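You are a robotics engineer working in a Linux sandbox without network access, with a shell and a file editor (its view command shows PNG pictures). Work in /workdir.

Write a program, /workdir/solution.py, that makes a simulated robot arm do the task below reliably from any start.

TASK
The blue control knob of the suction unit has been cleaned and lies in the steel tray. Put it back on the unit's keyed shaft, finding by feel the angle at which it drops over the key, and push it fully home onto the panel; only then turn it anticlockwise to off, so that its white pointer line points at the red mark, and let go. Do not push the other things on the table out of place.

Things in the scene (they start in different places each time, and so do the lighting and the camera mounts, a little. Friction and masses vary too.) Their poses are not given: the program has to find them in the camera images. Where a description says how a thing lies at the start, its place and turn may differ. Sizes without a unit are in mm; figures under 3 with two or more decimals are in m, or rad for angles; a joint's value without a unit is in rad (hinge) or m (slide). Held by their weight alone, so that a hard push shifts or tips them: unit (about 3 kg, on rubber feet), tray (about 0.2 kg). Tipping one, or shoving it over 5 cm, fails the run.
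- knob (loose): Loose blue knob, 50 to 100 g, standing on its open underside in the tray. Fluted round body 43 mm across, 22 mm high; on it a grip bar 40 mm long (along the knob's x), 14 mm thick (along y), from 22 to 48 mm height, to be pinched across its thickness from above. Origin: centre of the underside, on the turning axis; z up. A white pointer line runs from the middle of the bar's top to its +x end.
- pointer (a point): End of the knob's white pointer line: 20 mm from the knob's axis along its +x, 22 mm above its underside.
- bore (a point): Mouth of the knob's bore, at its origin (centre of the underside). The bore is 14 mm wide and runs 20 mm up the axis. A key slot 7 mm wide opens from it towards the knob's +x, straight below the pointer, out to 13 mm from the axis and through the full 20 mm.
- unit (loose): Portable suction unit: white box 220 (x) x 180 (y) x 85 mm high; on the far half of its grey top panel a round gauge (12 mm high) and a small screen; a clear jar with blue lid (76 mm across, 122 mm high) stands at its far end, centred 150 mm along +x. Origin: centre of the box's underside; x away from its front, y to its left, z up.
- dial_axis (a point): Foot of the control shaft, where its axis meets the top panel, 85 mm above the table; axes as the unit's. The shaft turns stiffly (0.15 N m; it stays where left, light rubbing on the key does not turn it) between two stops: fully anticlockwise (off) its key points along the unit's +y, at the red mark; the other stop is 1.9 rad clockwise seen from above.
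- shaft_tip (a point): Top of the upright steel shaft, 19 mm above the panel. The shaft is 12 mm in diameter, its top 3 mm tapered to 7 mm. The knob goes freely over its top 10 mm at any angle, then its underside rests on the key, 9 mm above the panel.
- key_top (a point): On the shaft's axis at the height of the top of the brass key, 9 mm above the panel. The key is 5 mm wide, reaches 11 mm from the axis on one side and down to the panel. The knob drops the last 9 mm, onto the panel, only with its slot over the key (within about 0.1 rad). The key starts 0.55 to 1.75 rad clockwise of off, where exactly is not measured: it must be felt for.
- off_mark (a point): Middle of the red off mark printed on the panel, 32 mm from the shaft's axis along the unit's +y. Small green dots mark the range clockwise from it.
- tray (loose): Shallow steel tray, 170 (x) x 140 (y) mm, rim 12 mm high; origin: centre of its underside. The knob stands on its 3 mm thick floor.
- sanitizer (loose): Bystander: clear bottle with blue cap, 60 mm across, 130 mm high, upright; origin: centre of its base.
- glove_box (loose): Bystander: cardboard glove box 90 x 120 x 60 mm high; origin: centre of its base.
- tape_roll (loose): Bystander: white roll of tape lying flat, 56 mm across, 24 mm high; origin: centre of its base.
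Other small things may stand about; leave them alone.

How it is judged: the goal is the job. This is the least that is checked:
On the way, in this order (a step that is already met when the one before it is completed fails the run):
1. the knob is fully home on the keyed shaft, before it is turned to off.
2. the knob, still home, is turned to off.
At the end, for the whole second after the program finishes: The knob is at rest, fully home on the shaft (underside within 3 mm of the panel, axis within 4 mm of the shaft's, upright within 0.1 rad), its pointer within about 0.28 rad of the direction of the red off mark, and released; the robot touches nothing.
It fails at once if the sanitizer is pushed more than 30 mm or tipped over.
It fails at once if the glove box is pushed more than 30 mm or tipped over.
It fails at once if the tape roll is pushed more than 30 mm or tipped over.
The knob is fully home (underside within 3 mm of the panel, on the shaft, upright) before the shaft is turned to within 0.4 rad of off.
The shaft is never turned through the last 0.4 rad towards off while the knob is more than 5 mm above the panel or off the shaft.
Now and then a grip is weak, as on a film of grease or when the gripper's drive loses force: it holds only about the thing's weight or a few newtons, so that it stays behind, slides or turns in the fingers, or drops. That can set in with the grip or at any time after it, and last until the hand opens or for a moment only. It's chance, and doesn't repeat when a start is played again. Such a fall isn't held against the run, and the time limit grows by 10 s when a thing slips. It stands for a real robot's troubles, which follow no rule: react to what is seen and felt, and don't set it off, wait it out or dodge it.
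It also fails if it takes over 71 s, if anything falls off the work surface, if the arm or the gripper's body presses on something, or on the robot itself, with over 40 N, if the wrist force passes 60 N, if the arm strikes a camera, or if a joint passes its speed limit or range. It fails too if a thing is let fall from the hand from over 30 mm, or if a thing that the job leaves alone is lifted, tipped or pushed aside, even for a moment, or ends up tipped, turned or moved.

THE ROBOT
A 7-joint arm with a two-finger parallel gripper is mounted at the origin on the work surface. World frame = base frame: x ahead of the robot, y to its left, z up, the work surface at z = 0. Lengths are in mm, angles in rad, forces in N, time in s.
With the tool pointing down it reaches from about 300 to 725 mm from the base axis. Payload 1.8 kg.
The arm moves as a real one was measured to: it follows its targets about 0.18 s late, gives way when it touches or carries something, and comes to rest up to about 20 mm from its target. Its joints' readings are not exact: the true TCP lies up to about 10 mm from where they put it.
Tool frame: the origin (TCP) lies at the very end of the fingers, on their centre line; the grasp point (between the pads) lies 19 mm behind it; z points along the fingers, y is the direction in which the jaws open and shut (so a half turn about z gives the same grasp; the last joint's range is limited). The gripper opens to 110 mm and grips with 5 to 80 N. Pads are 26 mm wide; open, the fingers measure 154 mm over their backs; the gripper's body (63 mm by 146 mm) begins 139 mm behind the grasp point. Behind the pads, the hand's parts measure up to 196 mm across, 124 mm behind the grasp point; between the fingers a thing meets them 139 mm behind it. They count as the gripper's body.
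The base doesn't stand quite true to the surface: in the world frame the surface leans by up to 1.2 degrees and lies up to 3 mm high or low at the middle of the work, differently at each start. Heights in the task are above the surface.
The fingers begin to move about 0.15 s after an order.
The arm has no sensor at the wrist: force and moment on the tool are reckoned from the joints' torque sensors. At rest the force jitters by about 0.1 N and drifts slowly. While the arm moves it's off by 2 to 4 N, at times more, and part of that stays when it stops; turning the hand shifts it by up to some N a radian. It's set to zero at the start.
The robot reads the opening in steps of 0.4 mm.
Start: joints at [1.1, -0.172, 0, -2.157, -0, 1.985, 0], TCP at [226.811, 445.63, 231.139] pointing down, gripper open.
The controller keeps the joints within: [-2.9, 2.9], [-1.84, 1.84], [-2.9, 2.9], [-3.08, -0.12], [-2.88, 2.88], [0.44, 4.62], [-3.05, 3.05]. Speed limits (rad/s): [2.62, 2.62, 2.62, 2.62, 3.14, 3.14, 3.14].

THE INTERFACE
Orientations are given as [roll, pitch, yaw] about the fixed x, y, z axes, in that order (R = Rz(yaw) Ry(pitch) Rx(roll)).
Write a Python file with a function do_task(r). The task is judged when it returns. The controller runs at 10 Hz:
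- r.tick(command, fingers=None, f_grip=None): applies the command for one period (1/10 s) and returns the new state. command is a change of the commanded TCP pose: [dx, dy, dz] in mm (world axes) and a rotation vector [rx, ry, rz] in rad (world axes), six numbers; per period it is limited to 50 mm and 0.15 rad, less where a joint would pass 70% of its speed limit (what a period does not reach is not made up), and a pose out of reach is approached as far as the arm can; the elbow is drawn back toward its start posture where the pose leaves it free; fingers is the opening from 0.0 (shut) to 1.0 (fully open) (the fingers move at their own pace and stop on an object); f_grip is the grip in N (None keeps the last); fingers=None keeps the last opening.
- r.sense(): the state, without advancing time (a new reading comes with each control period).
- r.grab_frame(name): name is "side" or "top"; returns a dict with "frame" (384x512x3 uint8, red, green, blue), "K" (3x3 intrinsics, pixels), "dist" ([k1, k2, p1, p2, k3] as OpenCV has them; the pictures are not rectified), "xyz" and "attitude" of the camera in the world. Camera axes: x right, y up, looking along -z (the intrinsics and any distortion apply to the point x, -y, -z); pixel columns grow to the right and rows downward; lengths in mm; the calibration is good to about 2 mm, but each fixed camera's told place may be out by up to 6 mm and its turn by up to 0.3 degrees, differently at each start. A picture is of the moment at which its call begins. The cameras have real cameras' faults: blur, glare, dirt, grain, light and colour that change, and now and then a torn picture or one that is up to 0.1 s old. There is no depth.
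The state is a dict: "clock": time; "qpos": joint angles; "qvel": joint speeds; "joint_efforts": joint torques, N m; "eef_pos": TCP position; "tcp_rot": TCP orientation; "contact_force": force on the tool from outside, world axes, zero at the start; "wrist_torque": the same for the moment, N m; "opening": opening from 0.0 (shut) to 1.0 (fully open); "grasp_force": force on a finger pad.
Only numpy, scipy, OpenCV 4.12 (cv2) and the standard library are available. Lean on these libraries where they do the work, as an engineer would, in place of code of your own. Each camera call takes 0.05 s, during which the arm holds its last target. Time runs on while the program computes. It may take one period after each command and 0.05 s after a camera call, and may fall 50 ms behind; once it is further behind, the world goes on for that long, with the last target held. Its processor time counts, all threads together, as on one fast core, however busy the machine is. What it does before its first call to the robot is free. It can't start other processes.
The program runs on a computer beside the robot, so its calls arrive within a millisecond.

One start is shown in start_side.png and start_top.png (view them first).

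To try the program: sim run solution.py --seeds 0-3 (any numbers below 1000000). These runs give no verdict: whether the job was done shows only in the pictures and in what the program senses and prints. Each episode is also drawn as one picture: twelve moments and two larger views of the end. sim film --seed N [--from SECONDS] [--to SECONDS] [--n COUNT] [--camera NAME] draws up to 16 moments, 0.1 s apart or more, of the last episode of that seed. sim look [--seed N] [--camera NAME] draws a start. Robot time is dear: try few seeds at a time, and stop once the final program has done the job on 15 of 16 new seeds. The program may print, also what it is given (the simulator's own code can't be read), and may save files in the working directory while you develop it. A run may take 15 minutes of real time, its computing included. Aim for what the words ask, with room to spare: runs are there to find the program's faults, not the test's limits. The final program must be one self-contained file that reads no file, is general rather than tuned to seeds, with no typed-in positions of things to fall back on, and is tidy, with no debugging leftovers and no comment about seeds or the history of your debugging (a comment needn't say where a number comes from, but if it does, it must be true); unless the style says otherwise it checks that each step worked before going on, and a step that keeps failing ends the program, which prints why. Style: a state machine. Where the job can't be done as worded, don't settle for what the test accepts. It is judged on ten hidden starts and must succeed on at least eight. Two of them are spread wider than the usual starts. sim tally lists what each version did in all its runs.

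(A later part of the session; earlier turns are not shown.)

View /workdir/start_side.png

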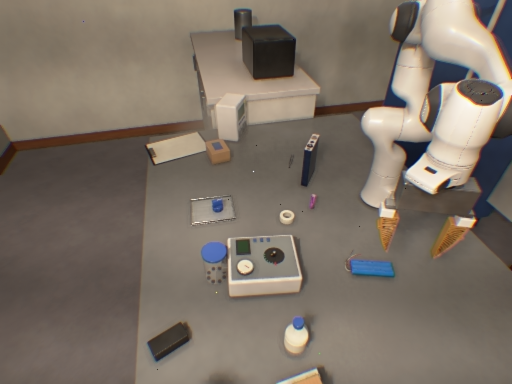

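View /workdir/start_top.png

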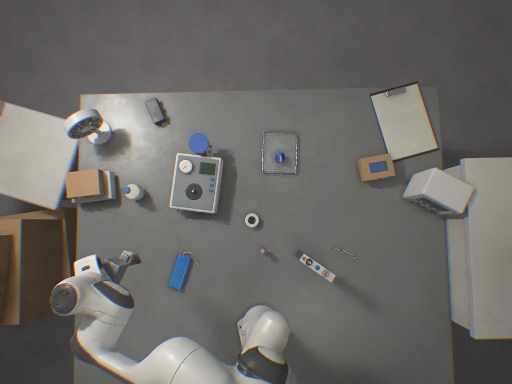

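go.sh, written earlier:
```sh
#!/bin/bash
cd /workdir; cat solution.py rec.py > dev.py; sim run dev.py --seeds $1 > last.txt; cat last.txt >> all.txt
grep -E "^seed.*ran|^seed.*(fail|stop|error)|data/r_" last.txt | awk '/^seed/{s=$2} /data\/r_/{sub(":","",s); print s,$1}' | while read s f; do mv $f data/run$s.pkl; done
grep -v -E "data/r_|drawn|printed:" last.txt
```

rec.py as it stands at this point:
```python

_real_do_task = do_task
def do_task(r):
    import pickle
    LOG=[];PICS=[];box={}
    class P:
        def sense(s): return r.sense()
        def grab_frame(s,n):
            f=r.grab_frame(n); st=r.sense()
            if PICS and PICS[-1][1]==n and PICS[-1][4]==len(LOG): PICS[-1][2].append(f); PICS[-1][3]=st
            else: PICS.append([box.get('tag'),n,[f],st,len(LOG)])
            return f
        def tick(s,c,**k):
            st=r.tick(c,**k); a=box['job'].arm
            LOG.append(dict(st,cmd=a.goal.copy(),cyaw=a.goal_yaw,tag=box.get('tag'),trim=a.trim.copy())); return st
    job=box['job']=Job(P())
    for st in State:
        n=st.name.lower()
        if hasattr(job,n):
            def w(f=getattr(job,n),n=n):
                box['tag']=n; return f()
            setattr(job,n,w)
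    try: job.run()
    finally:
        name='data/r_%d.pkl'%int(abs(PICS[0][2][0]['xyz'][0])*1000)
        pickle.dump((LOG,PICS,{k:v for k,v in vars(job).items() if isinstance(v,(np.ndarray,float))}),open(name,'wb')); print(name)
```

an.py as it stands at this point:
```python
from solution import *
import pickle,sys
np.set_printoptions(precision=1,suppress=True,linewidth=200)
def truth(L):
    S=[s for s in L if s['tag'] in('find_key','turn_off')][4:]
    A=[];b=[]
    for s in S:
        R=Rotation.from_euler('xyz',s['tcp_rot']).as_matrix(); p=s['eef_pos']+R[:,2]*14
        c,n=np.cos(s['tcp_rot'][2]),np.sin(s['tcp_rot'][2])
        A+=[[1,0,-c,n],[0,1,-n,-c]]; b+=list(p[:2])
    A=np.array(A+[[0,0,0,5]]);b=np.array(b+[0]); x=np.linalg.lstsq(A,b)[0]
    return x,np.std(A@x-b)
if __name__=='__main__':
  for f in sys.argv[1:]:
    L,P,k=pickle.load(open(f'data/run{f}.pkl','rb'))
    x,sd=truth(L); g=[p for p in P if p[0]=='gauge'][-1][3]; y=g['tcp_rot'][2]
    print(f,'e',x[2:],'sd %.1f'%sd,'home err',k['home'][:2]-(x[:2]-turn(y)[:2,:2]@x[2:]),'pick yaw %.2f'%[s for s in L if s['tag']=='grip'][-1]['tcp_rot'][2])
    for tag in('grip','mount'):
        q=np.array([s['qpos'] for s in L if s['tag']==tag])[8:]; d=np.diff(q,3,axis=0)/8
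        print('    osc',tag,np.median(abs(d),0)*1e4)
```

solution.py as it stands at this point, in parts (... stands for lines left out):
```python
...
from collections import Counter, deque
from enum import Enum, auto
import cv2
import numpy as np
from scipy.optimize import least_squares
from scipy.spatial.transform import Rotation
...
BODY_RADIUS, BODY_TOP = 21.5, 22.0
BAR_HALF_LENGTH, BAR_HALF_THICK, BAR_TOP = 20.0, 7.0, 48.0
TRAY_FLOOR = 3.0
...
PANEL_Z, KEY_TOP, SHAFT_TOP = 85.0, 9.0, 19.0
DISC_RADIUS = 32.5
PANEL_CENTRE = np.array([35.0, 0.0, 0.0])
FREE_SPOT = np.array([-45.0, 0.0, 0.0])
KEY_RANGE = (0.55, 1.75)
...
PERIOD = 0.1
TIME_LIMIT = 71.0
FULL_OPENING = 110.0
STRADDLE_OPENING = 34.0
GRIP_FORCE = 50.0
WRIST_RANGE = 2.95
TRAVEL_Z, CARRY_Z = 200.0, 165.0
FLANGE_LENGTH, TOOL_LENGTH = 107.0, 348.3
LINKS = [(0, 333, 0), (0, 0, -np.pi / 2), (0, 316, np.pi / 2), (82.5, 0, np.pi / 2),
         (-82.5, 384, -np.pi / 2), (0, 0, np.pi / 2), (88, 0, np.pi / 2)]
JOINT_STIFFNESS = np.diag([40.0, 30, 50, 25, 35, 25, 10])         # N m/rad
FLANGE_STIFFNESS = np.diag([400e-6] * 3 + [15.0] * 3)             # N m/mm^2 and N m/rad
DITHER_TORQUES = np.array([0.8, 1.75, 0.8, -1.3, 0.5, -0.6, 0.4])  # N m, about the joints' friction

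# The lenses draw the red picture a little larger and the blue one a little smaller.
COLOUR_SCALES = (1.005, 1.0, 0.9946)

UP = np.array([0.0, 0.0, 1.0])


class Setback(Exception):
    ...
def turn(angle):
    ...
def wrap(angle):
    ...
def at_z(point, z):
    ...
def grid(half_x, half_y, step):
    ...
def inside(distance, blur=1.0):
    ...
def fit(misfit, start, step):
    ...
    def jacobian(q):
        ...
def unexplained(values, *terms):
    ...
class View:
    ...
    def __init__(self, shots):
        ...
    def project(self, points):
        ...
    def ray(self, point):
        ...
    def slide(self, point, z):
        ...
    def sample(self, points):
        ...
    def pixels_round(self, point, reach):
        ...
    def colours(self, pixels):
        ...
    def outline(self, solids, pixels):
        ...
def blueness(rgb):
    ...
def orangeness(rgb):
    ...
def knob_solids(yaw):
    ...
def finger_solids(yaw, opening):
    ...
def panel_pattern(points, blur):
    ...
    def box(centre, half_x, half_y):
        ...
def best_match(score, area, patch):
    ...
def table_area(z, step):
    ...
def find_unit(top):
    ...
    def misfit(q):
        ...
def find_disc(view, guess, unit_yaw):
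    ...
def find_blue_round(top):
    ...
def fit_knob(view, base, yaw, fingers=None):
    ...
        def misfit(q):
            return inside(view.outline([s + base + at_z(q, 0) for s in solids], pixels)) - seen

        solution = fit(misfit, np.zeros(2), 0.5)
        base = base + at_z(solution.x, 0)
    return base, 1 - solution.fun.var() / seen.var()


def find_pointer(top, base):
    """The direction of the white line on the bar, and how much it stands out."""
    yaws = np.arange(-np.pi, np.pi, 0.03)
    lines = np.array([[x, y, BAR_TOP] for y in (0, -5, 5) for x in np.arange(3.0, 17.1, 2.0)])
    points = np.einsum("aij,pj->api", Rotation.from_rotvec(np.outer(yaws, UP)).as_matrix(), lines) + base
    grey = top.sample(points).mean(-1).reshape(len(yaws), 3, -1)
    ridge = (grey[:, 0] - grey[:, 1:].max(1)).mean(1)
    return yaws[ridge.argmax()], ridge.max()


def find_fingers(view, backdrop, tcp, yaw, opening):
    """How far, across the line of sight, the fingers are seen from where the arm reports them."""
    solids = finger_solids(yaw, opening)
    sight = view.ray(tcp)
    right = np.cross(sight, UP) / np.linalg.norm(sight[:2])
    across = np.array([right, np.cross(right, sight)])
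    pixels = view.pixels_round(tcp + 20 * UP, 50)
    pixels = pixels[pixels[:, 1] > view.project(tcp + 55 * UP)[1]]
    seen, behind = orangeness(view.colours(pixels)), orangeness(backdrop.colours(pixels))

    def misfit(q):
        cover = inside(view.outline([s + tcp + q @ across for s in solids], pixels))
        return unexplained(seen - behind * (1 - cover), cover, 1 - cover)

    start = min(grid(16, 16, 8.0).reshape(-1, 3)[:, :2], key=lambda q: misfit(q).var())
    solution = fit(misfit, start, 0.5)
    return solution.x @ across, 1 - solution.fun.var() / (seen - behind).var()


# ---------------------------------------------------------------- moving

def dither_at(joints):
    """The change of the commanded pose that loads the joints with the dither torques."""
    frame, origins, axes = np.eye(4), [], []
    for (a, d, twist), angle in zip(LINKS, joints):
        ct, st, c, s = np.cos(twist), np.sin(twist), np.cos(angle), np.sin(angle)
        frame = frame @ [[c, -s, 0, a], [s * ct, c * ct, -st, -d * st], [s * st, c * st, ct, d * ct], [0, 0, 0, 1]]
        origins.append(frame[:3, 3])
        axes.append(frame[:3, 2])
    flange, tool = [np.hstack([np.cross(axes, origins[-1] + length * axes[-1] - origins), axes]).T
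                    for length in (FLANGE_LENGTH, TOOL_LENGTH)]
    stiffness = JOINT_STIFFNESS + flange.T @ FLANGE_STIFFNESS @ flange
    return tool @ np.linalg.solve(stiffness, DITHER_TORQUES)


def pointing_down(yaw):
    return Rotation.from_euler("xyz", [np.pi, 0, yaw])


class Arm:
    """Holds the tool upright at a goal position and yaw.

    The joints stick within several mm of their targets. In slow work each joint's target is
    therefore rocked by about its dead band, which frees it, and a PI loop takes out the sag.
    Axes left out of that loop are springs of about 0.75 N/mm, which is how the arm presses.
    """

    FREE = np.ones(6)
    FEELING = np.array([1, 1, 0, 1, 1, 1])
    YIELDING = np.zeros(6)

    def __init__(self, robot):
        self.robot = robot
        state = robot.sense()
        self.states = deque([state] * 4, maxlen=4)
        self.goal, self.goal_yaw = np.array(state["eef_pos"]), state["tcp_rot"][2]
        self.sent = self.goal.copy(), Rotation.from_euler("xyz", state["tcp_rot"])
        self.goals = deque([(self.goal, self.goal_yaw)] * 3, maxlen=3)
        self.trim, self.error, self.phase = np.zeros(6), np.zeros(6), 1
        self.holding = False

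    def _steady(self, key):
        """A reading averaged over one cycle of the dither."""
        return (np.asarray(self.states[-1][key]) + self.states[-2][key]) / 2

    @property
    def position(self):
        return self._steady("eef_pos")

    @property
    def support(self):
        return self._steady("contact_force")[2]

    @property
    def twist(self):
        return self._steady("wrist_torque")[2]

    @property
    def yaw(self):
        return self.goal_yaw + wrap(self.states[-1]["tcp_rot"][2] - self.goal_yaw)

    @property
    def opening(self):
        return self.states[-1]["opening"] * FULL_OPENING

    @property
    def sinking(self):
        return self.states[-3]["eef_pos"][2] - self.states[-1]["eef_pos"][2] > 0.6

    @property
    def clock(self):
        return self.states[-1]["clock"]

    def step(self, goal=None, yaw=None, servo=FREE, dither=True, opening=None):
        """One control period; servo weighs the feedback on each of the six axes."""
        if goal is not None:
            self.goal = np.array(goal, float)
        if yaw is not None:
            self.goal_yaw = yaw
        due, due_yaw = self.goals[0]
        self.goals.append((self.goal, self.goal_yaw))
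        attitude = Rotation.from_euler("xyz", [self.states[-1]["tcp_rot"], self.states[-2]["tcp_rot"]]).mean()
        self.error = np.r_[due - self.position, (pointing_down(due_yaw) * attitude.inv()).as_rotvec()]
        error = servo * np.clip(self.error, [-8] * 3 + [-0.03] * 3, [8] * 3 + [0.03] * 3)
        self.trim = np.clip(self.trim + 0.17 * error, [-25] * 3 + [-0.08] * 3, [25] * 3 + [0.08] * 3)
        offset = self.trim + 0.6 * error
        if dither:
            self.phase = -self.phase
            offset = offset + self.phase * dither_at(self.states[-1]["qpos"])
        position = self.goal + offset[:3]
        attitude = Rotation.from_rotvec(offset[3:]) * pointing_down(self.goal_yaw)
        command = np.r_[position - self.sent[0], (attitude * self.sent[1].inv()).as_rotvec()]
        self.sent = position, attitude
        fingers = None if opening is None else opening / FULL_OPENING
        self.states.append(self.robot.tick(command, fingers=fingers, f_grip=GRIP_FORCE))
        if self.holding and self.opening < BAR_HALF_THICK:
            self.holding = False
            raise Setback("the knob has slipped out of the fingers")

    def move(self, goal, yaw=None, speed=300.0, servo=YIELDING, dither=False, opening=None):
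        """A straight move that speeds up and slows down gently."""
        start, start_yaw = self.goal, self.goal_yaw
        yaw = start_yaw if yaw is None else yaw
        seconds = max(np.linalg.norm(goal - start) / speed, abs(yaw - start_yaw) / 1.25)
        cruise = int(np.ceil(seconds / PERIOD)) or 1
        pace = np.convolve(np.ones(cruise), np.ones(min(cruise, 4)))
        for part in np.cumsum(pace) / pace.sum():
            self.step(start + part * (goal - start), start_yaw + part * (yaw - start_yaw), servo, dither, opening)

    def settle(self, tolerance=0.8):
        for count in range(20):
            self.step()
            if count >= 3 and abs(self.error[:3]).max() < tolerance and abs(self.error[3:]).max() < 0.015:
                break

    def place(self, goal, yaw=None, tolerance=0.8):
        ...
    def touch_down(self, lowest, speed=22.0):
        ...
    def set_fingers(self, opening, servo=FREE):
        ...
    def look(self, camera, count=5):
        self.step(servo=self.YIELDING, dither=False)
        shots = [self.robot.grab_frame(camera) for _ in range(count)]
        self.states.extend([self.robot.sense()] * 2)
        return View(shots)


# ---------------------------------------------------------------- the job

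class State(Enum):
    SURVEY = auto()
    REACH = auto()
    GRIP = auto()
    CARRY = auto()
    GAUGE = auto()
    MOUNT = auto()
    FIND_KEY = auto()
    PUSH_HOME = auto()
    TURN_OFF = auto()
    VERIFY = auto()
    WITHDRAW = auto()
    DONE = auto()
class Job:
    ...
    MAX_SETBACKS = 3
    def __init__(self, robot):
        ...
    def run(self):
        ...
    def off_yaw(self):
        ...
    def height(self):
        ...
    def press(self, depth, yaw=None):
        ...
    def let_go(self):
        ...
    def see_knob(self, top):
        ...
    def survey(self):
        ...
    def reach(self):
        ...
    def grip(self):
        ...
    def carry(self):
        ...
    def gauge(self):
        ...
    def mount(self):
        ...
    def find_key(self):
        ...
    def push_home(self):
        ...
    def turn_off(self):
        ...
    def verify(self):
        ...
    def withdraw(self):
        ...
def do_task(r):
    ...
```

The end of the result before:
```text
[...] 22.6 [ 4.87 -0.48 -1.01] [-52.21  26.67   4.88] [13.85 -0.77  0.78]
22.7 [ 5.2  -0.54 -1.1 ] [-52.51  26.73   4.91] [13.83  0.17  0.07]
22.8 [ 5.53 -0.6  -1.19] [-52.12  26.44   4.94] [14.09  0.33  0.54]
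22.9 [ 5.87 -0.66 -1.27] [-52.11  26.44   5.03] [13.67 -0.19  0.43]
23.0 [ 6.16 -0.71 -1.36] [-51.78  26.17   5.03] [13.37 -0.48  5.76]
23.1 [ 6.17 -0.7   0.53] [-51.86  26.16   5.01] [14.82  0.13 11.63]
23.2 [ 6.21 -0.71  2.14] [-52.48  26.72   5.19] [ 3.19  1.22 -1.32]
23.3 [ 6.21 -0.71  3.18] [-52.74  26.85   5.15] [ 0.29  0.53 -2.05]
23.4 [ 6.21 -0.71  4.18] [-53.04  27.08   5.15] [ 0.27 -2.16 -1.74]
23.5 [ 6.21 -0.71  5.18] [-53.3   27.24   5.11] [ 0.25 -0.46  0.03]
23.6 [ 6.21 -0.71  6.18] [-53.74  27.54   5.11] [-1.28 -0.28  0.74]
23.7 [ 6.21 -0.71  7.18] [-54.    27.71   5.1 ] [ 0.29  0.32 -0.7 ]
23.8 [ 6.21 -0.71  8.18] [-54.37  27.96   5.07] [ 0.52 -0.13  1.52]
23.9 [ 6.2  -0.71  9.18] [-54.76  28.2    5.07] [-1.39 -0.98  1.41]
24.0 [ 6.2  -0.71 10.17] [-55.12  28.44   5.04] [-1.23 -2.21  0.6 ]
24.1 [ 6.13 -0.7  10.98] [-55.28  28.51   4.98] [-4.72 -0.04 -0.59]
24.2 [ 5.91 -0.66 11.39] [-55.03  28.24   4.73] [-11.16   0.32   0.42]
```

```bash
cd /workdir; python3 - <<'E'
s=open('solution.py').read()
s=s.replace('''DITHER_TORQUES = np.array([0.8, 1.75, 0.8, -1.3, 0.5, -0.6, 0.4])  # N m, about the joints' friction
''','''JOINT_FRICTION = np.array([0.7, 1.4, 0.7, 1.1, 0.4, 0.5, 0.3])    # N m
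FRICTION_RAMP = np.array([1, 1, 1, 1.5, 3, 3, 5]) * 1e-3           # the lag at which all of it is offset
GI,GP,LEAD=0.15,0.0,3.0
''')
a=s.index('def dither_at'); b=s.index('def pointing_down')
s=s[:a]+'''def friction_offset(joints, wish):
    """The change of the commanded pose that overcomes friction in the joints a wished motion needs."""
    frame, origins, axes = np.eye(4), [], []
    for (a, d, twist), angle in zip(LINKS, joints):
        ct, st, c, s = np.cos(twist), np.sin(twist), np.cos(angle), np.sin(angle)
        frame = frame @ [[c, -s, 0, a], [s * ct, c * ct, -st, -d * st], [s * st, c * st, ct, d * ct], [0, 0, 0, 1]]
        origins.append(frame[:3, 3])
        axes.append(frame[:3, 2])
    flange, tool = [np.hstack([np.cross(axes, origins[-1] + length * axes[-1] - origins), axes]).T
                    for length in (FLANGE_LENGTH, TOOL_LENGTH)]
    torques = JOINT_FRICTION * np.clip(np.linalg.pinv(tool) @ wish / FRICTION_RAMP, -1, 1)
    return tool @ np.linalg.solve(JOINT_STIFFNESS + flange.T @ FLANGE_STIFFNESS @ flange, torques)


'''+s[b:]
a=s.index('class Arm:'); b=s.index('# ---------------------------------------------------------------- the job')
s=s[:a]+'''class Arm:
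    """Holds the tool upright at a goal position and yaw.

    The joints stick within several mm of their targets, so each is given its friction on top
    in the direction it has to go, and an integrator takes out the sag. An axis left out of
    that feedback is a spring of about 0.75 N/mm, which is how the arm presses on things.
    """

    FREE = np.ones(6)
    FEELING = np.array([1, 1, 0, 1, 1, 1])
    YIELDING = np.zeros(6)

    def __init__(self, robot):
        self.robot = robot
        state = robot.sense()
        self.states = deque([state] * 3, maxlen=3)
        self.goal, self.goal_yaw = np.array(state["eef_pos"]), state["tcp_rot"][2]
        self.sent = self.goal.copy(), Rotation.from_euler("xyz", state["tcp_rot"])
        self.goals = deque([(self.goal, self.goal_yaw)] * 3, maxlen=3)
        self.trim = np.zeros(6)
        self.holding = False

    @property
    def position(self):
        return np.array(self.states[-1]["eef_pos"])

    @property
    def yaw(self):
        return self.goal_yaw + wrap(self.states[-1]["tcp_rot"][2] - self.goal_yaw)

    @property
    def support(self):
        return np.mean([state["contact_force"][2] for state in self.states][-2:])

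    @property
    def opening(self):
        return self.states[-1]["opening"] * FULL_OPENING

    @property
    def sinking(self):
        return self.states[-2]["eef_pos"][2] - self.states[-1]["eef_pos"][2] > 0.4

    @property
    def clock(self):
        return self.states[-1]["clock"]

    def error_from(self, position, yaw):
        attitude = Rotation.from_euler("xyz", self.states[-1]["tcp_rot"])
        return np.r_[position - self.position, (pointing_down(yaw) * attitude.inv()).as_rotvec()]

    def step(self, goal=None, yaw=None, servo=FREE, opening=None):
        """One control period; servo marks the axes that have feedback."""
        goal = self.goal if goal is None else np.array(goal, float)
        yaw = self.goal_yaw if yaw is None else yaw
        advance = np.r_[goal - self.goal, 0, 0, yaw - self.goal_yaw]
        self.goal, self.goal_yaw = goal, yaw
        error = servo * self.error_from(*self.goals[0])
        self.goals.append((goal, yaw))
        self.trim += GI * np.clip(error, [-4] * 3 + [-0.015] * 3, [4] * 3 + [0.015] * 3)
        self.trim = np.clip(self.trim, [-20] * 3 + [-0.06] * 3, [20] * 3 + [0.06] * 3)
        offset = self.trim + GP * error + friction_offset(self.states[-1]["qpos"], error + LEAD * advance)
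        position, attitude = goal + offset[:3], Rotation.from_rotvec(offset[3:]) * pointing_down(yaw)
        command = np.r_[position - self.sent[0], (attitude * self.sent[1].inv()).as_rotvec()]
        self.sent = position, attitude
        fingers = None if opening is None else opening / FULL_OPENING
        self.states.append(self.robot.tick(command, fingers=fingers, f_grip=GRIP_FORCE))
        if self.holding and self.opening < BAR_HALF_THICK:
            self.holding = False
            raise Setback("the knob has slipped out of the fingers")

    def move(self, goal, yaw=None, speed=300.0, servo=YIELDING, opening=None):
        """A straight move that speeds up and slows down gently."""
        start, start_yaw = self.goal, self.goal_yaw
        yaw = start_yaw if yaw is None else yaw
        seconds = max(np.linalg.norm(goal - start) / speed, abs(yaw - start_yaw) / 1.25)
        cruise = int(np.ceil(seconds / PERIOD)) or 1
        pace = np.convolve(np.ones(cruise), np.ones(min(cruise, 4)))
        for part in np.cumsum(pace) / pace.sum():
            self.step(start + part * (goal - start), start_yaw + part * (yaw - start_yaw), servo, opening)

'''+s[s.index('    def settle('):]
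open('solution.py','w').write(s)
E
cat > e3b.py <<'E'

def do_task(r):
    global GI,GP,JOINT_FRICTION,FRICTION_RAMP
    np.set_printoptions(precision=1,suppress=True,linewidth=200)
    a=Arm(r); c=np.array([580,-100,160.]); a.move(c,1.2); J0=JOINT_FRICTION;R0=FRICTION_RAMP
    def tr(name,n,**k):
        E=[]
        for i in range(n): a.step(**k); E.append(a.error_from(a.goal,a.goal_yaw))
        E=np.array(E); print('  ',name,'x',E[1::2,0],'y',E[1::2,1],'z',E[1::2,2],'tilt',abs(E[-1,3:]).max().round(3))
    for GI,GP,f,rr in ((.15,0,1,1),(.15,.5,.8,2),(.1,.3,1.1,2.5)):
        JOINT_FRICTION=J0*f; FRICTION_RAMP=R0*rr; print(GI,GP,f,rr)
        a.trim*=0; a.move(c+[0,0,40],speed=200); a.move(c,speed=200); tr('arr',16)
        for d in ([0,0,4],[3,0,0],[0,3,0],[0,0,-3],[-40,0,0]):
            a.move(a.goal+d,speed=80); tr(str(d),12)
        E=[]
        for i in range(12): a.step(a.goal-[0,0,2],servo=a.FEELING); E.append(a.error_from(a.goal,a.goal_yaw))
        E=np.array(E); print('   down',E[1::2,0],E[1::2,1],E[1::2,2],'trim',a.trim[:3])
E
cat solution.py e3b.py > e3.py; sim run e3.py --seeds 3
```

```text
seed 3: ran (36.4 s)
  peaks (forces smoothed over 0.04 s; joint_speed as a share of its limit): {'wrist_N': 2.76, 'joint_speed': 0.25}
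  printed:
    0.15 0 1 1
       arr x [4.9 3.8 2.5 1.7 1.  0.7 1.2 0.9] y [-1.  -2.2 -1.2  0.6 -1.  -1.9  1.1  0.7] z [-1.3  4.2  4.3  2.1  0.7  0.4  0.8  1.1] tilt 0.004
       [0, 0, 4] x [-1.1 -0.9 -2.9 -3.6 -2.9 -2.2] y [-1.3  2.3  1.  -3.   0.9  3.7] z [ 1.8  1.  -0.5 -0.4 -0.3 -0.2] tilt 0.007
       [3, 0, 0] x [-0.   0.8 -0.9 -2.  -1.   0.4] y [-2.4  1.   2.6 -2.2 -1.1  3.3] z [-0.   0.1  0.4  1.   0.4 -0.2] tilt 0.009
       [0, 3, 0] x [-0.8 -0.7 -0.1 -0.6 -0.9 -0.1] y [-1.3 -0.7  3.2 -0.4 -3.   1.8] z [-0.1 -0.1 -0.  -0.1 -0.1 -0.1] tilt 0.005
       [0, 0, -3] x [1.1 0.7 2.1 2.6 1.5 1.4] y [ 0.4 -3.   0.3  2.5 -2.2 -2.1] z [-1.6 -1.3  0.8  1.2  0.2 -0.4] tilt 0.005
       [-40, 0, 0] x [ 2.2  2.2  1.3  0.4 -0.2  0.5] y [ 1.4 -3.3 -0.6  2.4 -0.5 -1.9] z [-1.9 -1.2  0.6  1.2  0.5 -0.5] tilt 0.001
       down [ 0.8  0.  -0.6 -0.5 -0.1 -0. ] [ 1.   1.3 -1.1 -0.3  1.4  0.5] [-4.2 -3.8 -2.7 -2.6 -2.9 -2.9] trim [ 2.4 -2.   4. ]
    0.15 0.5 0.8 2
       arr x [ 4.7  0.2 -1.8 -1.1  0.7  1.3  0.3 -0.4] y [0.5 1.1 1.2 1.1 0.8 0.6 0.7 0.8] z [ 0.7  8.   2.1 -1.8  0.3  2.8  1.8  0.7] tilt 0.003
       [0, 0, 4] x [-1.  -1.3 -1.6 -1.4 -1.4 -1.4] y [0.8 0.8 0.7 0.6 0.6 0.6] z [ 3.2  2.6 -0.3 -0.8 -0.8 -0.8] tilt 0.004
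       [3, 0, 0] x [ 1.6  1.6 -0.5 -1.2 -1.2 -1.3] y [-0.3 -0.3  0.   0.2  0.2  0.2] z [-0.1  0.   0.4  0.8  0.6  0.1] tilt 0.002
       [0, 3, 0] x [-1.3 -1.2 -0.3 -0.3 -0.3 -0.3] y [0.8 0.5 0.3 0.2 0.2 0.2] z [0.2 0.2 0.2 0.1 0.1 0.1] tilt 0.001
       [0, 0, -3] x [0.5 0.8 2.3 2.4 2.4 2.3] y [ 0.1 -0.  -0.3 -0.3 -0.3 -0.3] z [-2.1 -1.8  0.6  0.9  0.9  0.9] tilt 0.007
       [-40, 0, 0] x [1.5 2.3 2.3 1.  0.6 0.6] y [-1.8 -1.9 -1.9 -1.7 -1.3 -1.1] z [-1.9 -0.7 -0.1  0.4  0.3  0.3] tilt 0.007
       down [ 0.5 -0.1  0.  -0.  -0.1  0. ] [-1.1 -1.  -1.  -0.8 -0.7 -0.7] [-3.6 -4.9 -4.1 -3.8 -3.9 -4. ] trim [ 2.9 -0.9  3.9]
    0.1 0.3 1.1 2.5
       arr x [4.3 2.2 1.3 0.7 0.6 0.6 0.6 0.6] y [-0.2  0.2  0.4  0.5  0.4  0.3  0.3  0.3] z [1.1 4.4 2.5 0.5 0.4 0.4 0.4 0.4] tilt 0.001
       [0, 0, 4] x [-1.  -1.3 -1.7 -1.6 -1.6 -1.6] y [0.5 0.5 0.5 0.4 0.4 0.4] z [ 2.8  2.4  0.5 -0.1 -0.1 -0.1] tilt 0.004
       [3, 0, 0] x [ 0.9  0.6 -2.5 -2.3  0.2  0.3] y [-0.1 -0.1  0.4  0.4 -0.1 -0.1] z [ 0.2  0.3  1.3  1.   0.4 -0.2] tilt 0.002
       [0, 3, 0] x [-0.4 -0.4 -0.4 -0.4 -0.4 -0.4] y [ 0.3 -0.2 -0.2 -0.2 -0.2 -0.2] z [0.1 0.1 0.1 0.1 0.1 0.1] tilt 0.003
       [0, 0, -3] x [0.  0.3 2.1 2.1 2.1 2.1] y [-0.2 -0.3 -0.6 -0.6 -0.6 -0.6] z [-1.5 -1.2  0.6  0.6  0.6  0.6] tilt 0.005
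       [-40, 0, 0] x [ 2.2  2.4  0.9 -1.1  0.1  1.2] y [-3.3 -2.6 -1.7 -1.3 -1.6 -1.7] z [-1.7 -0.9  0.8  1.3  0.4 -1. ] tilt 0.008
       down [ 1.3 -0.3 -0.7 -0.3 -0.1 -0. ] [-1.6 -1.3 -1.2 -1.1 -1.  -0.9] [-3.4 -2.7 -1.8 -1.9 -2.2 -2.3] trim [ 1.8 -3.6  3.9]
seed 3 drawn, picture: /workdir/pics/film_26_3.png
1 run
```

```bash
cd /workdir; python3 - <<'E'
s=open('solution.py').read()
s=s.replace('''JOINT_FRICTION = np.array([0.7, 1.4, 0.7, 1.1, 0.4, 0.5, 0.3])    # N m
FRICTION_RAMP = np.array([1, 1, 1, 1.5, 3, 3, 5]) * 1e-3           # the lag at which all of it is offset
GI,GP,LEAD=0.15,0.0,3.0
''','''JOINT_FRICTION = np.array([0.55, 1.2, 0.55, 0.95, 0.33, 0.42, 0.25])  # N m, a little under the whole
FRICTION_RAMP = np.array([2, 2, 2, 3, 6, 6, 10]) * 1e-3               # the lag that calls for all of it
''')
s=s.replace('''JOINT_STIFFNESS = np.diag([40.0, 30, 50, 25, 35, 25, 10])         # N m/rad
FLANGE_STIFFNESS = np.diag([400e-6] * 3 + [15.0] * 3)             # N m/mm^2 and N m/rad
''','''JOINT_STIFFNESS = np.diag([40.0, 30, 50, 25, 35, 25, 10])             # N m/rad
FLANGE_STIFFNESS = np.diag([400e-6] * 3 + [15.0] * 3)                 # N m/mm^2 and N m/rad
''')
a=s.index('def find_pointer'); b=s.index('def find_fingers')
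s=s[:a]+'''def find_pointer(top, base):
    """The direction of the white line on the bar, and how much it stands out."""
    yaws, shifts = np.arange(-np.pi, np.pi, 0.03), np.arange(-7.5, 7.6, 0.5)
    strip = np.array([[x, y, BAR_TOP] for y in shifts for x in np.arange(2.0, 18.1, 2.0)])
    points = np.einsum("aij,pj->api", Rotation.from_rotvec(np.outer(yaws, UP)).as_matrix(), strip) + base
    grey = top.sample(points).mean(-1).reshape(len(yaws), len(shifts), -1)
    # The line may pass a little beside the axis as fitted, at a price.
    ridge = (grey[:, 10:-10] - np.maximum(grey[:, :-20], grey[:, 20:])).mean(-1)
    ridge = (ridge * (1 - (shifts[10:-10] / 9) ** 2)).max(1)
    best = yaws[ridge.argmax()]
    weight = np.maximum(ridge - 0.8 * ridge.max(), 0) * (abs(wrap(yaws - best)) < 0.6) + 1e-9
    return best + np.average(wrap(yaws - best), weights=weight), ridge.max()


'''+s[b:]
a=s.index('    def step(self, goal'); 
s=s[:a]+'''    def step(self, goal=None, yaw=None, servo=FREE, pressing=False, opening=None):
        """One control period; servo marks the axes that have feedback."""
        goal = self.goal if goal is None else np.array(goal, float)
        yaw = self.goal_yaw if yaw is None else yaw
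        advance = np.r_[-3 * UP if pressing else goal - self.goal, 0, 0, yaw - self.goal_yaw]
        self.goal, self.goal_yaw = goal, yaw
        error = servo * self.error_from(*self.goals[0])
        error = np.clip(error, -self.ERROR_LIMIT, self.ERROR_LIMIT)
        self.goals.append((goal, yaw))
        self.trim = np.clip(self.trim + 0.15 * error, -4 * self.ERROR_LIMIT, 4 * self.ERROR_LIMIT)
        offset = self.trim + 0.5 * error + friction_offset(self.states[-1]["qpos"], error + 3 * advance)
        position, attitude = goal + offset[:3], Rotation.from_rotvec(offset[3:]) * pointing_down(yaw)
        command = np.r_[position - self.sent[0], (attitude * self.sent[1].inv()).as_rotvec()]
        self.sent = position, attitude
        fingers = None if opening is None else opening / FULL_OPENING
        self.states.append(self.robot.tick(command, fingers=fingers, f_grip=GRIP_FORCE))
        if self.holding and self.opening < BAR_HALF_THICK:
            self.holding = False
            raise Setback("the knob has slipped out of the fingers")

    def move(self, goal, yaw=None, speed=300.0, servo=YIELDING, opening=None):
        """A straight move that speeds up and slows down gently."""
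        start, start_yaw = self.goal, self.goal_yaw
        yaw = start_yaw if yaw is None else yaw
        seconds = max(np.linalg.norm(goal - start) / speed, abs(yaw - start_yaw) / 1.25)
        cruise = int(np.ceil(seconds / PERIOD)) or 1
        pace = np.convolve(np.ones(cruise), np.ones(min(cruise, 4)))
        for part in np.cumsum(pace) / pace.sum():
            self.step(start + part * (goal - start), start_yaw + part * (yaw - start_yaw), servo, opening=opening)

    def settle(self, tolerance):
        for count in range(15):
            self.step()
            if count >= 2 and abs(self.error_from(self.goal, self.goal_yaw)[:3]).max() < tolerance:
                break

    def touch_down(self, lowest, speed=22.0):
        """Sink until something holds the tool up, and return that height."""
        unloaded = self.support
        while self.goal[2] > lowest - 12:
            self.step(self.goal - speed * PERIOD * UP, servo=self.FEELING)
            load = self.support - unloaded
            if not self.sinking and (load > 2.5 and self.position[2] - self.goal[2] > 6 or load > 8):
                height = self.position[2]
                self.step(at_z(self.goal, height - 3), servo=self.YIELDING, pressing=True)
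                return height
        raise Setback("there was nothing to touch where it should have been")

    def rise(self, height):
        """Go straight up until the tool is nearly at this height."""
        self.move(at_z(self.goal, height), speed=120.0)
        for _ in range(10):
            if self.position[2] > height - 4:
                break
            self.step()

    def set_fingers(self, opening, servo=FREE):
        """Order an opening and wait until the fingers have stopped."""
        for count in range(15):
            self.step(servo=servo, opening=opening)
            if count >= 3 and abs(self.states[-1]["opening"] - self.states[-2]["opening"]) * FULL_OPENING < 0.3:
                break

    def look(self, camera, count):
        shots = [self.robot.grab_frame(camera) for _ in range(count)]
        self.states.append(self.robot.sense())
        return View(shots)


# ---------------------------------------------------------------- the job

class State(Enum):
    SURVEY = auto()
    REACH = auto()
    GRIP = auto()
    CARRY = auto()
    GAUGE = auto()
    MOUNT = auto()
    FIND_KEY = auto()
    PUSH_HOME = auto()
    TURN_OFF = auto()
    VERIFY = auto()
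    REGRIP = auto()
    PUT_DOWN = auto()
    WITHDRAW = auto()
    DONE = auto()


class Job:
    """One method for each state; each returns the next state or raises a Setback."""

    MAX_SETBACKS = 3
    # Where a setback leads while the knob is still in the hand; otherwise it is WITHDRAW.
    RECOVERY = {State.MOUNT: State.PUT_DOWN, State.FIND_KEY: State.PUT_DOWN,
                State.PUSH_HOME: State.PUT_DOWN, State.TURN_OFF: State.REGRIP}

    def __init__(self, robot):
        self.arm = Arm(robot)
        self.lookout = self.arm.goal.copy(), self.arm.goal_yaw
        self.backdrop = None               # the side view without the arm in it
        self.dial = self.unit_yaw = None   # as the top camera sees them
        self.side_dial = None              # as the side camera sees it
        self.knob = self.knob_yaw = None   # as the top camera sees them
        self.side_knob = None              # as the side camera sees it
        self.side_error = np.zeros(3)      # side camera's coordinates less the arm's
        self.spot = None                   # the TCP with the knob standing on the panel's free spot
        self.home = None                   # the TCP with the knob fully home

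    def run(self):
        state, setbacks = State.SURVEY, Counter()
        while state is not State.DONE:
            print(f"{self.arm.clock:5.1f} s  {state.name}")
            try:
                state = getattr(self, state.name.lower())()
            except Setback as why:
                print(f"{self.arm.clock:5.1f} s  {state.name} failed: {why}")
                setbacks[state] += 1
                if setbacks[state] >= self.MAX_SETBACKS:
                    print(f"Giving up: {state.name} keeps failing ({why}).")
                    return
                state = self.RECOVERY.get(state, State.WITHDRAW) if self.arm.holding else State.WITHDRAW
        print("The knob is home and turned to off.")

    @property
    def off_yaw(self):
        return self.unit_yaw + np.pi / 2

    @property
    def height(self):
        """Of the held knob's underside above the panel."""
        return self.arm.position[2] - self.home[2]

    def press(self, height, yaw=None):
        """One period of pressing the knob towards a height while giving way sideways to the shaft."""
        arm = self.arm
        goal = arm.goal + 0.2 * (arm.position - arm.goal)
        arm.step(at_z(goal, self.home[2] + height), yaw, arm.YIELDING, pressing=True)

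    def see_knob(self, top):
        """Where the knob stands and which way it points."""
        spot = find_blue_round(top)
        on_panel = (top.slide(spot, PANEL_Z + BODY_TOP) - self.dial) @ turn(self.unit_yaw) - PANEL_CENTRE
        level = PANEL_Z if (abs(on_panel[:2]) < [110, 90]).all() else TRAY_FLOOR
        base = at_z(top.slide(spot, level + BODY_TOP), level)
        base, quality = fit_knob(top, base, find_pointer(top, base)[0])
        yaw, contrast = find_pointer(top, base)
        print(f"         knob {base.round(1)} yaw {yaw:.2f} fit {quality:.2f} pointer {contrast:.0f}")
        if quality < 0.75 or contrast < 12:
            raise Setback("the knob is not seen standing upright")
        return base, yaw

    def survey(self):
        top, self.backdrop = self.arm.look("top", 6), self.arm.look("side", 6)
        if self.side_dial is None:
            dial, self.unit_yaw = find_unit(top)
            self.dial = find_disc(top, dial, self.unit_yaw)
            self.side_dial = find_disc(self.backdrop, self.dial, self.unit_yaw)
            print(f"         dial {self.dial.round(1)} side {self.side_dial.round(1)} off {self.off_yaw:.3f}")
        self.knob, self.knob_yaw = self.see_knob(top)
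        guess = self.knob + self.side_dial - self.dial
        self.side_knob, quality = fit_knob(self.backdrop, guess, self.knob_yaw)
        print(f"         side knob {self.side_knob.round(1)} fit {quality:.2f}")
        if quality < 0.6:
            self.side_knob = guess
        return State.REACH

    def reach(self):
        """Hover over the knob and see how far the fingers are from where the arm has them."""
        arm = self.arm
        bearing = np.arctan2(self.knob[1], self.knob[0])
        yaw = bearing + np.clip(wrap(self.knob_yaw - bearing), -WRIST_RANGE, WRIST_RANGE)
        arm.move(at_z(self.knob, TRAVEL_Z), yaw, speed=350.0, opening=STRADDLE_OPENING)
        arm.move(self.knob + 100 * UP, speed=200.0)
        arm.settle(3.0)
        view = arm.look("side", 4)
        self.side_error, quality = find_fingers(view, self.backdrop, arm.position, arm.yaw, arm.opening)
        print(f"         side error {self.side_error.round(1)} fit {quality:.2f}")
        if quality < 0.5:
            raise Setback("the fingers are not to be seen")
        return State.GRIP

    def grip(self):
        """Feel for the knob's body with a fingertip either side of the bar, then pinch the bar."""
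        arm = self.arm
        body = self.backdrop.slide(self.side_knob + BODY_TOP * UP - self.side_error, self.knob[2] + BODY_TOP)
        for _ in range(2):
            arm.move(body + 42 * UP, speed=100.0)
            arm.settle(3.0)
            touched = arm.touch_down(body[2] - 15, speed=28.0)
            on_bar = touched > body[2] + 17
            print(f"         touched {touched:.1f}, expected {body[2]:.1f}")
            body = self.backdrop.slide(body, touched - on_bar * (BAR_TOP - BODY_TOP))
            arm.rise(touched + 10)
            if not on_bar:
                break
        else:
            raise Setback("the fingers keep landing on the bar")
        arm.move(body + 10 * UP, speed=40.0, servo=arm.FREE)
        arm.move(body + 1.5 * UP, speed=18.0, servo=arm.FREE)
        self.pinch()
        if self.home is not None and np.linalg.norm(self.knob - self.dial) < 8 and self.height < 4:
            return State.PUSH_HOME
        return State.CARRY

    def pinch(self):
        arm = self.arm
        arm.set_fingers(0, arm.YIELDING)
        print(f"         opening {arm.opening:.1f}")
        if abs(arm.opening - 2 * BAR_HALF_THICK) > 4:
            raise Setback(f"the fingers closed to {arm.opening:.0f} mm, which is not the bar")
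        arm.holding = True

    def carry(self):
        arm = self.arm
        spot = self.backdrop.slide(self.side_dial - self.side_error, PANEL_Z) + turn(self.unit_yaw) @ FREE_SPOT
        arm.move(at_z(arm.goal, CARRY_Z), speed=180.0)
        arm.move(at_z(spot, CARRY_Z), self.off_yaw - KEY_RANGE[0] + 0.2, speed=250.0)
        arm.move(spot + (BODY_TOP + 24) * UP, speed=100.0)
        arm.settle(3.0)
        return State.GAUGE

    def gauge(self):
        """Stand the knob on the panel beside the dial, and see in that plane how far it has to go."""
        arm = self.arm
        level = arm.touch_down(PANEL_Z + BODY_TOP - 15)
        view = arm.look("side", 6)
        self.spot = at_z(arm.position, level)
        guess = self.side_dial + turn(self.unit_yaw) @ FREE_SPOT
        fingers = [f + BODY_TOP * UP for f in finger_solids(arm.yaw, arm.opening)]
        base, quality = fit_knob(view, guess, arm.yaw, fingers)
        self.home = self.spot + self.side_dial - base
        print(f"         base {base.round(1)} fit {quality:.2f} home {self.home.round(1)}")
        if quality < 0.6:
            raise Setback("the knob is not seen standing on the panel")
        return State.MOUNT

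    def mount(self):
        """Lower the bore over the shaft; if the knob lands on the tip, circle outwards until it drops."""
        arm = self.arm
        above = self.home + (SHAFT_TOP + 14) * UP
        arm.rise(above[2])
        arm.move(above, speed=100.0)
        arm.settle(2.0)
        while arm.goal[2] > self.home[2] + KEY_TOP + 2:
            arm.step(arm.goal - 1.8 * UP, servo=arm.FEELING if self.height > SHAFT_TOP + 1 else arm.YIELDING)
        for _ in range(2):
            arm.step(servo=arm.YIELDING, pressing=True)
        print(f"         height {self.height:.1f}")
        angle = 0.0
        while self.height > SHAFT_TOP - 4:
            radius = 2.0 + 0.6 * angle
            if radius > 11:
                raise Setback("the bore does not find the shaft")
            arm.step(self.home + turn(angle) @ [0, radius, SHAFT_TOP - 7], servo=arm.FEELING, pressing=True)
            angle += 1.6 / radius
        return State.FIND_KEY

    def find_key(self):
        """Rub the knob clockwise over the key, away from off, until its slot drops over it."""
        arm = self.arm
        for _ in range(4):
            self.press(0)
        print(f"         height {self.height:.1f} xy {(arm.position - self.home).round(1)}")
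        for yaw in np.arange(arm.goal_yaw, self.off_yaw - KEY_RANGE[1] - 0.25, -0.035):
            if self.height < KEY_TOP - 3:
                return State.PUSH_HOME
            self.press(0, yaw)
        raise Setback("the knob does not drop over the key")

    def push_home(self):
        arm = self.arm
        slot = arm.yaw
        print(f"         key {self.off_yaw - slot:.2f}")
        for count in range(25):
            self.press(-14, slot + 0.04 * np.sin(count * np.pi / 3))
            if count >= 4 and self.height < 2.5 and not arm.sinking:
                print(f"         height {self.height:.1f} xy {(arm.position - self.home).round(1)}")
                self.home = arm.position
                return State.TURN_OFF
        raise Setback(f"the knob sticks {self.height:.0f} mm above the panel")

    def turn_off(self):
        """Turn past off by the slot's play, which brings the shaft to its stop, and back to the mark."""
        arm = self.arm
        stop = self.off_yaw + 0.13
        for yaw in [*np.arange(arm.goal_yaw, stop, 0.06), *[stop] * 4]:
            self.press(-5, yaw)
            if arm.opening > 2 * BAR_HALF_THICK + 3:
                raise Setback("the bar is forcing the fingers apart")
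            if self.height > 2:
                raise Setback("the knob has risen off the panel")
        print(f"         short of off by {self.off_yaw - arm.yaw:.2f}")
        if arm.yaw < self.off_yaw - 0.08:
            raise Setback("the knob stops short of off")
        for _ in range(4):
            self.press(-2, self.off_yaw)
        return State.VERIFY

    def verify(self):
        self.withdraw()
        base, yaw = self.see_knob(self.arm.look("top", 6))
        print(f"         pointer error {wrap(yaw - self.off_yaw):.2f} at {(base - self.dial).round(1)}")
        if np.linalg.norm(base - self.dial) > 8 or abs(wrap(yaw - self.off_yaw)) > 0.28:
            raise Setback("the pointer is not at the red mark")
        return State.DONE

    def regrip(self):
        """Take a fresh hold of the knob where it sits on the shaft."""
        arm = self.arm
        arm.holding = False
        arm.move(arm.position + UP, arm.yaw)
        arm.set_fingers(STRADDLE_OPENING, arm.YIELDING)
        self.pinch()
        return State.PUSH_HOME

    def put_down(self):
        """Take the knob off the shaft and stand it on the panel, to start afresh from there."""
        arm = self.arm
        above = self.spot + (SHAFT_TOP + 14) * UP
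        arm.rise(above[2])
        arm.move(above, speed=100.0)
        arm.touch_down(self.spot[2] - 10, speed=35.0)
        return State.WITHDRAW

    def withdraw(self):
        """Let go and take the arm out of the cameras' way."""
        arm = self.arm
        arm.holding = False
        arm.move(at_z(arm.goal, arm.position[2] + 1))
        arm.set_fingers(STRADDLE_OPENING + 6, arm.YIELDING)
        arm.move(at_z(arm.goal, max(arm.goal[2], TRAVEL_Z)), speed=200.0)
        arm.move(*self.lookout, speed=400.0)
        return State.SURVEY


def do_task(r):
    Job(r).run()
'''
s=s.replace('''    YIELDING = np.zeros(6)
''','''    YIELDING = np.zeros(6)
    ERROR_LIMIT = np.array([5.0] * 3 + [0.015] * 3)
''')
open('solution.py','w').write(s)
s=open('rec.py').read()
s=s.replace("box['tag']=n; return f()","old=box.get('tag'); box['tag']=n; return f()")
open('rec.py','w').write(s)
E
cat > tp.py <<'E'
from solution import *
import pickle,sys
for f in sys.argv[1:]:
    L,P,k=pickle.load(open(f'data/run{f}.pkl','rb')); v=View(P[-1][2]); off=k['unit_yaw']+np.pi/2
    b,q=fit_knob(v,k['dial'],off); print(f,(b-k['dial']).round(1),'%.2f %.2f'%(wrap(find_pointer(v,b)[0]-off),wrap(find_pointer(v,k['dial'])[0]-off)), 'hand %.2f'%([s for s in L if s['tag']=='turn_off'][-1]['tcp_rot'][2]-off))
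E
python3 tp.py 0 1 2 3; ./go.sh 3-10; python3 an.py 3 4 5 6 7 8 9 10 | grep -v osc
```

```text
0 [-0.8 -0.3  0. ] -0.02 -0.01 hand 0.03
1 [ 0.5 -1.   0. ] 0.00 -0.00 hand 0.02
2 [ 0.9 -1.   0. ] 0.10 0.08 hand 0.04
3 [2.3 0.5 0. ] 0.05 0.00 hand 0.03
seed 3: ran (28.75 s, 0.45 s of it while the program computed)
  peaks (forces smoothed over 0.04 s; joint_speed as a share of its limit): {'wrist_N': 12.43, 'joint_speed': 0.36}
      0.0 s  SURVEY
             dial [ 576.2 -103.3   85. ] side [575.7 -95.   85. ] off 1.612
             knob [619.8 127.    3. ] yaw 0.94 fit 0.92 pointer 63
             side knob [617.8 129.4   3. ] fit 0.89
      0.6 s  REACH
             side error [-6.2  4.6 -3.9] fit 0.94
      4.2 s  GRIP
             touched 29.6, expected 25.0
             opening 11.6
      9.0 s  CARRY
     12.4 s  GAUGE
             base [533.9 -88.7  85. ] fit 0.95 home [ 578.4 -113.2  106.3]
     14.2 s  MOUNT
             height 11.5
     17.5 s  FIND_KEY
             height 10.2 xy [ 0.8 -0.1 10.2]
     20.2 s  PUSH_HOME
             key 1.04
             height 1.6 xy [-2.3  3.4  1.6]
     20.7 s  TURN_OFF
             short of off by -0.10
     23.6 s  VERIFY
             knob [ 578.1 -104.6   85. ] yaw 1.64 fit 0.93 pointer 82
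             pointer error 0.03 at [ 2.  -1.3  0. ]
    The knob is home and turned to off.
seed 4: ran (31.12 s, 0.42 s of it while the program computed)
  peaks (forces smoothed over 0.04 s; joint_speed as a share of its limit): {'wrist_N': 9.08, 'joint_speed': 0.3}
      0.0 s  SURVEY
             dial [542.1 306.8  85. ] side [547.3 311.2  85. ] off 1.321
             knob [ 546.8 -255.4    3. ] yaw -0.50 fit 0.93 pointer 54
             side knob [ 553.9 -253.6    3. ] fit 0.93
      0.6 s  REACH
             side error [-5.6  4.  -4.2] fit 0.90
      5.0 s  GRIP
             touched 32.3, expected 25.0
             opening 11.9
      9.9 s  CARRY
     14.6 s  GAUGE
             base [507.9 318.5  85. ] fit 0.76 home [549.8 307.3 109.3]
     16.3 s  MOUNT
             height 11.2
     19.6 s  FIND_KEY
             height 7.9 xy [ 0.5 -1.9  7.9]
     23.0 s  PUSH_HOME
             key 1.28
             height -1.8 xy [ 0.4  0.5 -1.8]
     23.5 s  TURN_OFF
             short of off by -0.11
     26.8 s  VERIFY
             knob [543.1 307.3  85. ] yaw 1.41 fit 0.93 pointer 35
             pointer error 0.08 at [1.  0.5 0. ]
    The knob is home and turned to off.
seed 5: ran (32.6 s, 0.5 s of it while the program computed)
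  peaks (forces smoothed over 0.04 s; joint_speed as a share of its limit): {'wrist_N': 8.59, 'joint_speed': 0.54}
      0.0 s  SURVEY
             dial [ 606.4 -242.2   85. ] side [ 612.1 -229.4   85. ] off 1.422
             knob [607.  164.4   3. ] yaw 2.52 fit 0.90 pointer 83
             side knob [608.7 164.5   3. ] fit 0.81
      0.6 s  REACH
             side error [-6.5  0.9  0.1] fit 0.90
      4.2 s  GRIP
             touched 30.5, expected 25.0
             opening 11.9
      8.9 s  CARRY
     12.9 s  GAUGE
             base [ 573.4 -205.6   85. ] fit 0.93 home [ 613.5 -248.7  101.9]
     15.1 s  MOUNT
             height 14.1
     19.0 s  FIND_KEY
             height 8.9 xy [ 1.6 -0.1  8.9]
     23.0 s  PUSH_HOME
             key 1.49
             height -0.7 xy [ 2.3 -3.3 -0.7]
     23.5 s  TURN_OFF
             short of off by -0.10
     27.1 s  VERIFY
             knob [ 606.7 -244.8   85. ] yaw 1.35 fit 0.90 pointer 74
             pointer error -0.07 at [ 0.3 -2.6  0. ]
    The knob is home and turned to off.
seed 6: ran (36.03 s, 0.53 s of it while the program computed)
  peaks (forces smoothed over 0.04 s; joint_speed as a share of its limit): {'wrist_N': 9.53, 'joint_speed': 0.32}
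      0.0 s  SURVEY
             dial [549.4 276.1  85. ] side [552.9 283.4  85. ] off 1.505
             knob [ 613.7 -183.1    3. ] yaw -2.85 fit 0.91 pointer 58
             side knob [ 613. -178.    3.] fit 0.94
      0.6 s  REACH
             side error [-4.5  3.2 -3.6] fit 0.91
      6.0 s  GRIP
             touched 29.6, expected 25.0
             opening 11.6
     10.9 s  CARRY
     16.6 s  GAUGE
             base [503.9 279.1  85. ] fit 0.69 home [562.9 285.1 112.3]
     18.2 s  MOUNT
             height 11.0
     22.3 s  FIND_KEY
             height 9.5 xy [-0.4 -1.6  9.5]
     27.0 s  PUSH_HOME
             key 1.73
             height 0.7 xy [ 3.3 -7.   0.7]
     27.5 s  TURN_OFF
             short of off by -0.10
     31.5 s  VERIFY
             knob [549.2 277.   85. ] yaw 1.50 fit 0.91 pointer 60
             pointer error -0.01 at [-0.2  0.9  0. ]
    The knob is home and turned to off.
seed 7: ran (30.81 s, 0.51 s of it while the program computed)
  peaks (forces smoothed over 0.04 s; joint_speed as a share of its limit): {'wrist_N': 11.58, 'joint_speed': 0.58}
      0.0 s  SURVEY
             dial [ 435.5 -239.3   85. ] side [ 440.4 -228.8   85. ] off 1.399
             knob [625.5 214.9   3. ] yaw 2.74 fit 0.92 pointer 57
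             side knob [626.2 212.2   3. ] fit 0.88
      0.6 s  REACH
             side error [-5.1  0.7 -0. ] fit 0.77
      4.3 s  GRIP
             touched 35.5, expected 25.0
             opening 11.6
      9.0 s  CARRY
     13.4 s  GAUGE
             base [ 402.2 -213.    85. ] fit 0.92 home [ 440.7 -240.3  105. ]
     15.4 s  MOUNT
             height 13.5
     19.2 s  FIND_KEY
             height 9.7 xy [ 2.  -0.7  9.7]
     22.1 s  PUSH_HOME
             key 1.11
             height 1.4 xy [ 5.8 -3.   1.4]
     22.6 s  TURN_OFF
             short of off by -0.10
     25.6 s  VERIFY
             knob [ 437.2 -240.8   85. ] yaw 1.40 fit 0.93 pointer 58
             pointer error -0.00 at [ 1.7 -1.5  0. ]
    The knob is home and turned to off.
seed 8: ran (29.12 s, 0.62 s of it while the program computed)
  peaks (forces smoothed over 0.04 s; joint_speed as a share of its limit): {'wrist_N': 14.05, 'joint_speed': 0.42}
      0.0 s  SURVEY
             dial [491.5 132.5  85. ] side [489.1 131.3  85. ] off 1.743
             knob [ 624.5 -222.9    3. ] yaw -0.53 fit 0.91 pointer 52
             side knob [ 621.  -229.3    3. ] fit 0.93
      0.6 s  REACH
             side error [-8.1 -0.4  1.9] fit 0.93
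      5.2 s  GRIP
             touched 28.8, expected 25.0
             opening 11.6
      9.9 s  CARRY
     13.9 s  GAUGE
             base [447.1 126.3  85. ] fit 0.89 home [497.6 129.5 108.4]
     15.8 s  MOUNT
             height 19.2
     20.9 s  FIND_KEY
             height 8.6 xy [ 0.8 -4.   8.6]
     22.1 s  PUSH_HOME
             key 0.53
             height 0.6 xy [-0.4 -4.3  0.6]
     22.6 s  TURN_OFF
             short of off by -0.09
     24.6 s  VERIFY
             knob [492.1 132.8  85. ] yaw 1.84 fit 0.93 pointer 55
             pointer error 0.10 at [0.6 0.3 0. ]
    The knob is home and turned to off.
seed 9: ran (31.07 s, 0.57 s of it while the program computed)
  peaks (forces smoothed over 0.04 s; joint_speed as a share of its limit): {'wrist_N': 12.32, 'joint_speed': 0.47}
      0.0 s  SURVEY
             dial [ 517.3 -274.4   85. ] side [ 518.4 -256.3   85. ] off 1.726
             knob [673.5 190.4   3. ] yaw -0.78 fit 0.91 pointer 74
             side knob [669.9 202.4   3. ] fit 0.90
      0.6 s  REACH
             side error [-5.5  9.  -7.5] fit 0.86
      4.4 s  GRIP
             touched 25.5, expected 25.0
             opening 11.6
      9.1 s  CARRY
     13.7 s  GAUGE
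             base [ 485.1 -246.1   85. ] fit 0.95 home [ 512.7 -292.4  109.4]
     15.4 s  MOUNT
             height 10.9
     18.7 s  FIND_KEY
             height 8.7 xy [1.3 0.6 8.7]
     21.5 s  PUSH_HOME
             key 1.08
             height 2.4 xy [-0.9  3.4  2.4]
     22.7 s  TURN_OFF
             short of off by -0.09
     25.6 s  VERIFY
             knob [ 518.7 -274.    85. ] yaw 1.79 fit 0.85 pointer 87
             pointer error 0.07 at [1.4 0.3 0. ]
    The knob is home and turned to off.
seed 10: ran (30.8 s, 0.5 s of it while the program computed)
  peaks (forces smoothed over 0.04 s; joint_speed as a share of its limit): {'wrist_N': 10.98, 'joint_speed': 0.38}
      0.0 s  SURVEY
             dial [544.9  97.4  85. ] side [545.  106.6  85. ] off 1.357
             knob [ 570.5 -117.9    3. ] yaw 1.66 fit 0.93 pointer 78
             side knob [ 571.3 -108.5    3. ] fit 0.95
      0.6 s  REACH
             side error [ -7.   10.  -10.8] fit 0.92
      4.7 s  GRIP
             touched 28.5, expected 25.0
             opening 11.6
      9.6 s  CARRY
     13.0 s  GAUGE
             base [494.6 102.2  85. ] fit 0.86 home [557.2 102.7 110.5]
     14.8 s  MOUNT
             height 11.0
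     18.2 s  FIND_KEY
             height 9.3 xy [-0.6 -0.2  9.3]
     22.1 s  PUSH_HOME
             key 1.47
             height 0.8 xy [ 3.7 -7.   0.8]
     22.6 s  TURN_OFF
             short of off by -0.09
     26.2 s  VERIFY
             knob [544.7  98.7  85. ] yaw 1.32 fit 0.94 pointer 83
             pointer error -0.04 at [-0.2  1.2  0. ]
    The knob is home and turned to off.
8 run
3 e [8.9 0.2] sd 0.6 home err [-4.9  3.4] pick yaw 0.93
4 e [3.  0.5] sd 0.8 home err [-1.5  2.1] pick yaw -0.50
5 e [-0.8  0.7] sd 0.9 home err [-0.2 -1.8] pick yaw 2.52
6 e [-4.5  0.2] sd 0.6 home err [ 2.4 -5.6] pick yaw -2.85
7 e [-3.7  0.2] sd 1.0 home err [ 1.8 -2.9] pick yaw 2.74
8 e [8.4 0. ] sd 0.2 home err [-1.6  0. ] pick yaw -0.53
9 e [6.6 0.3] sd 0.7 home err [-4.1  2.1] pick yaw -0.78
10 e [-6.6  0.1] sd 0.7 home err [ 3.1 -6.1] pick yaw 1.66
```

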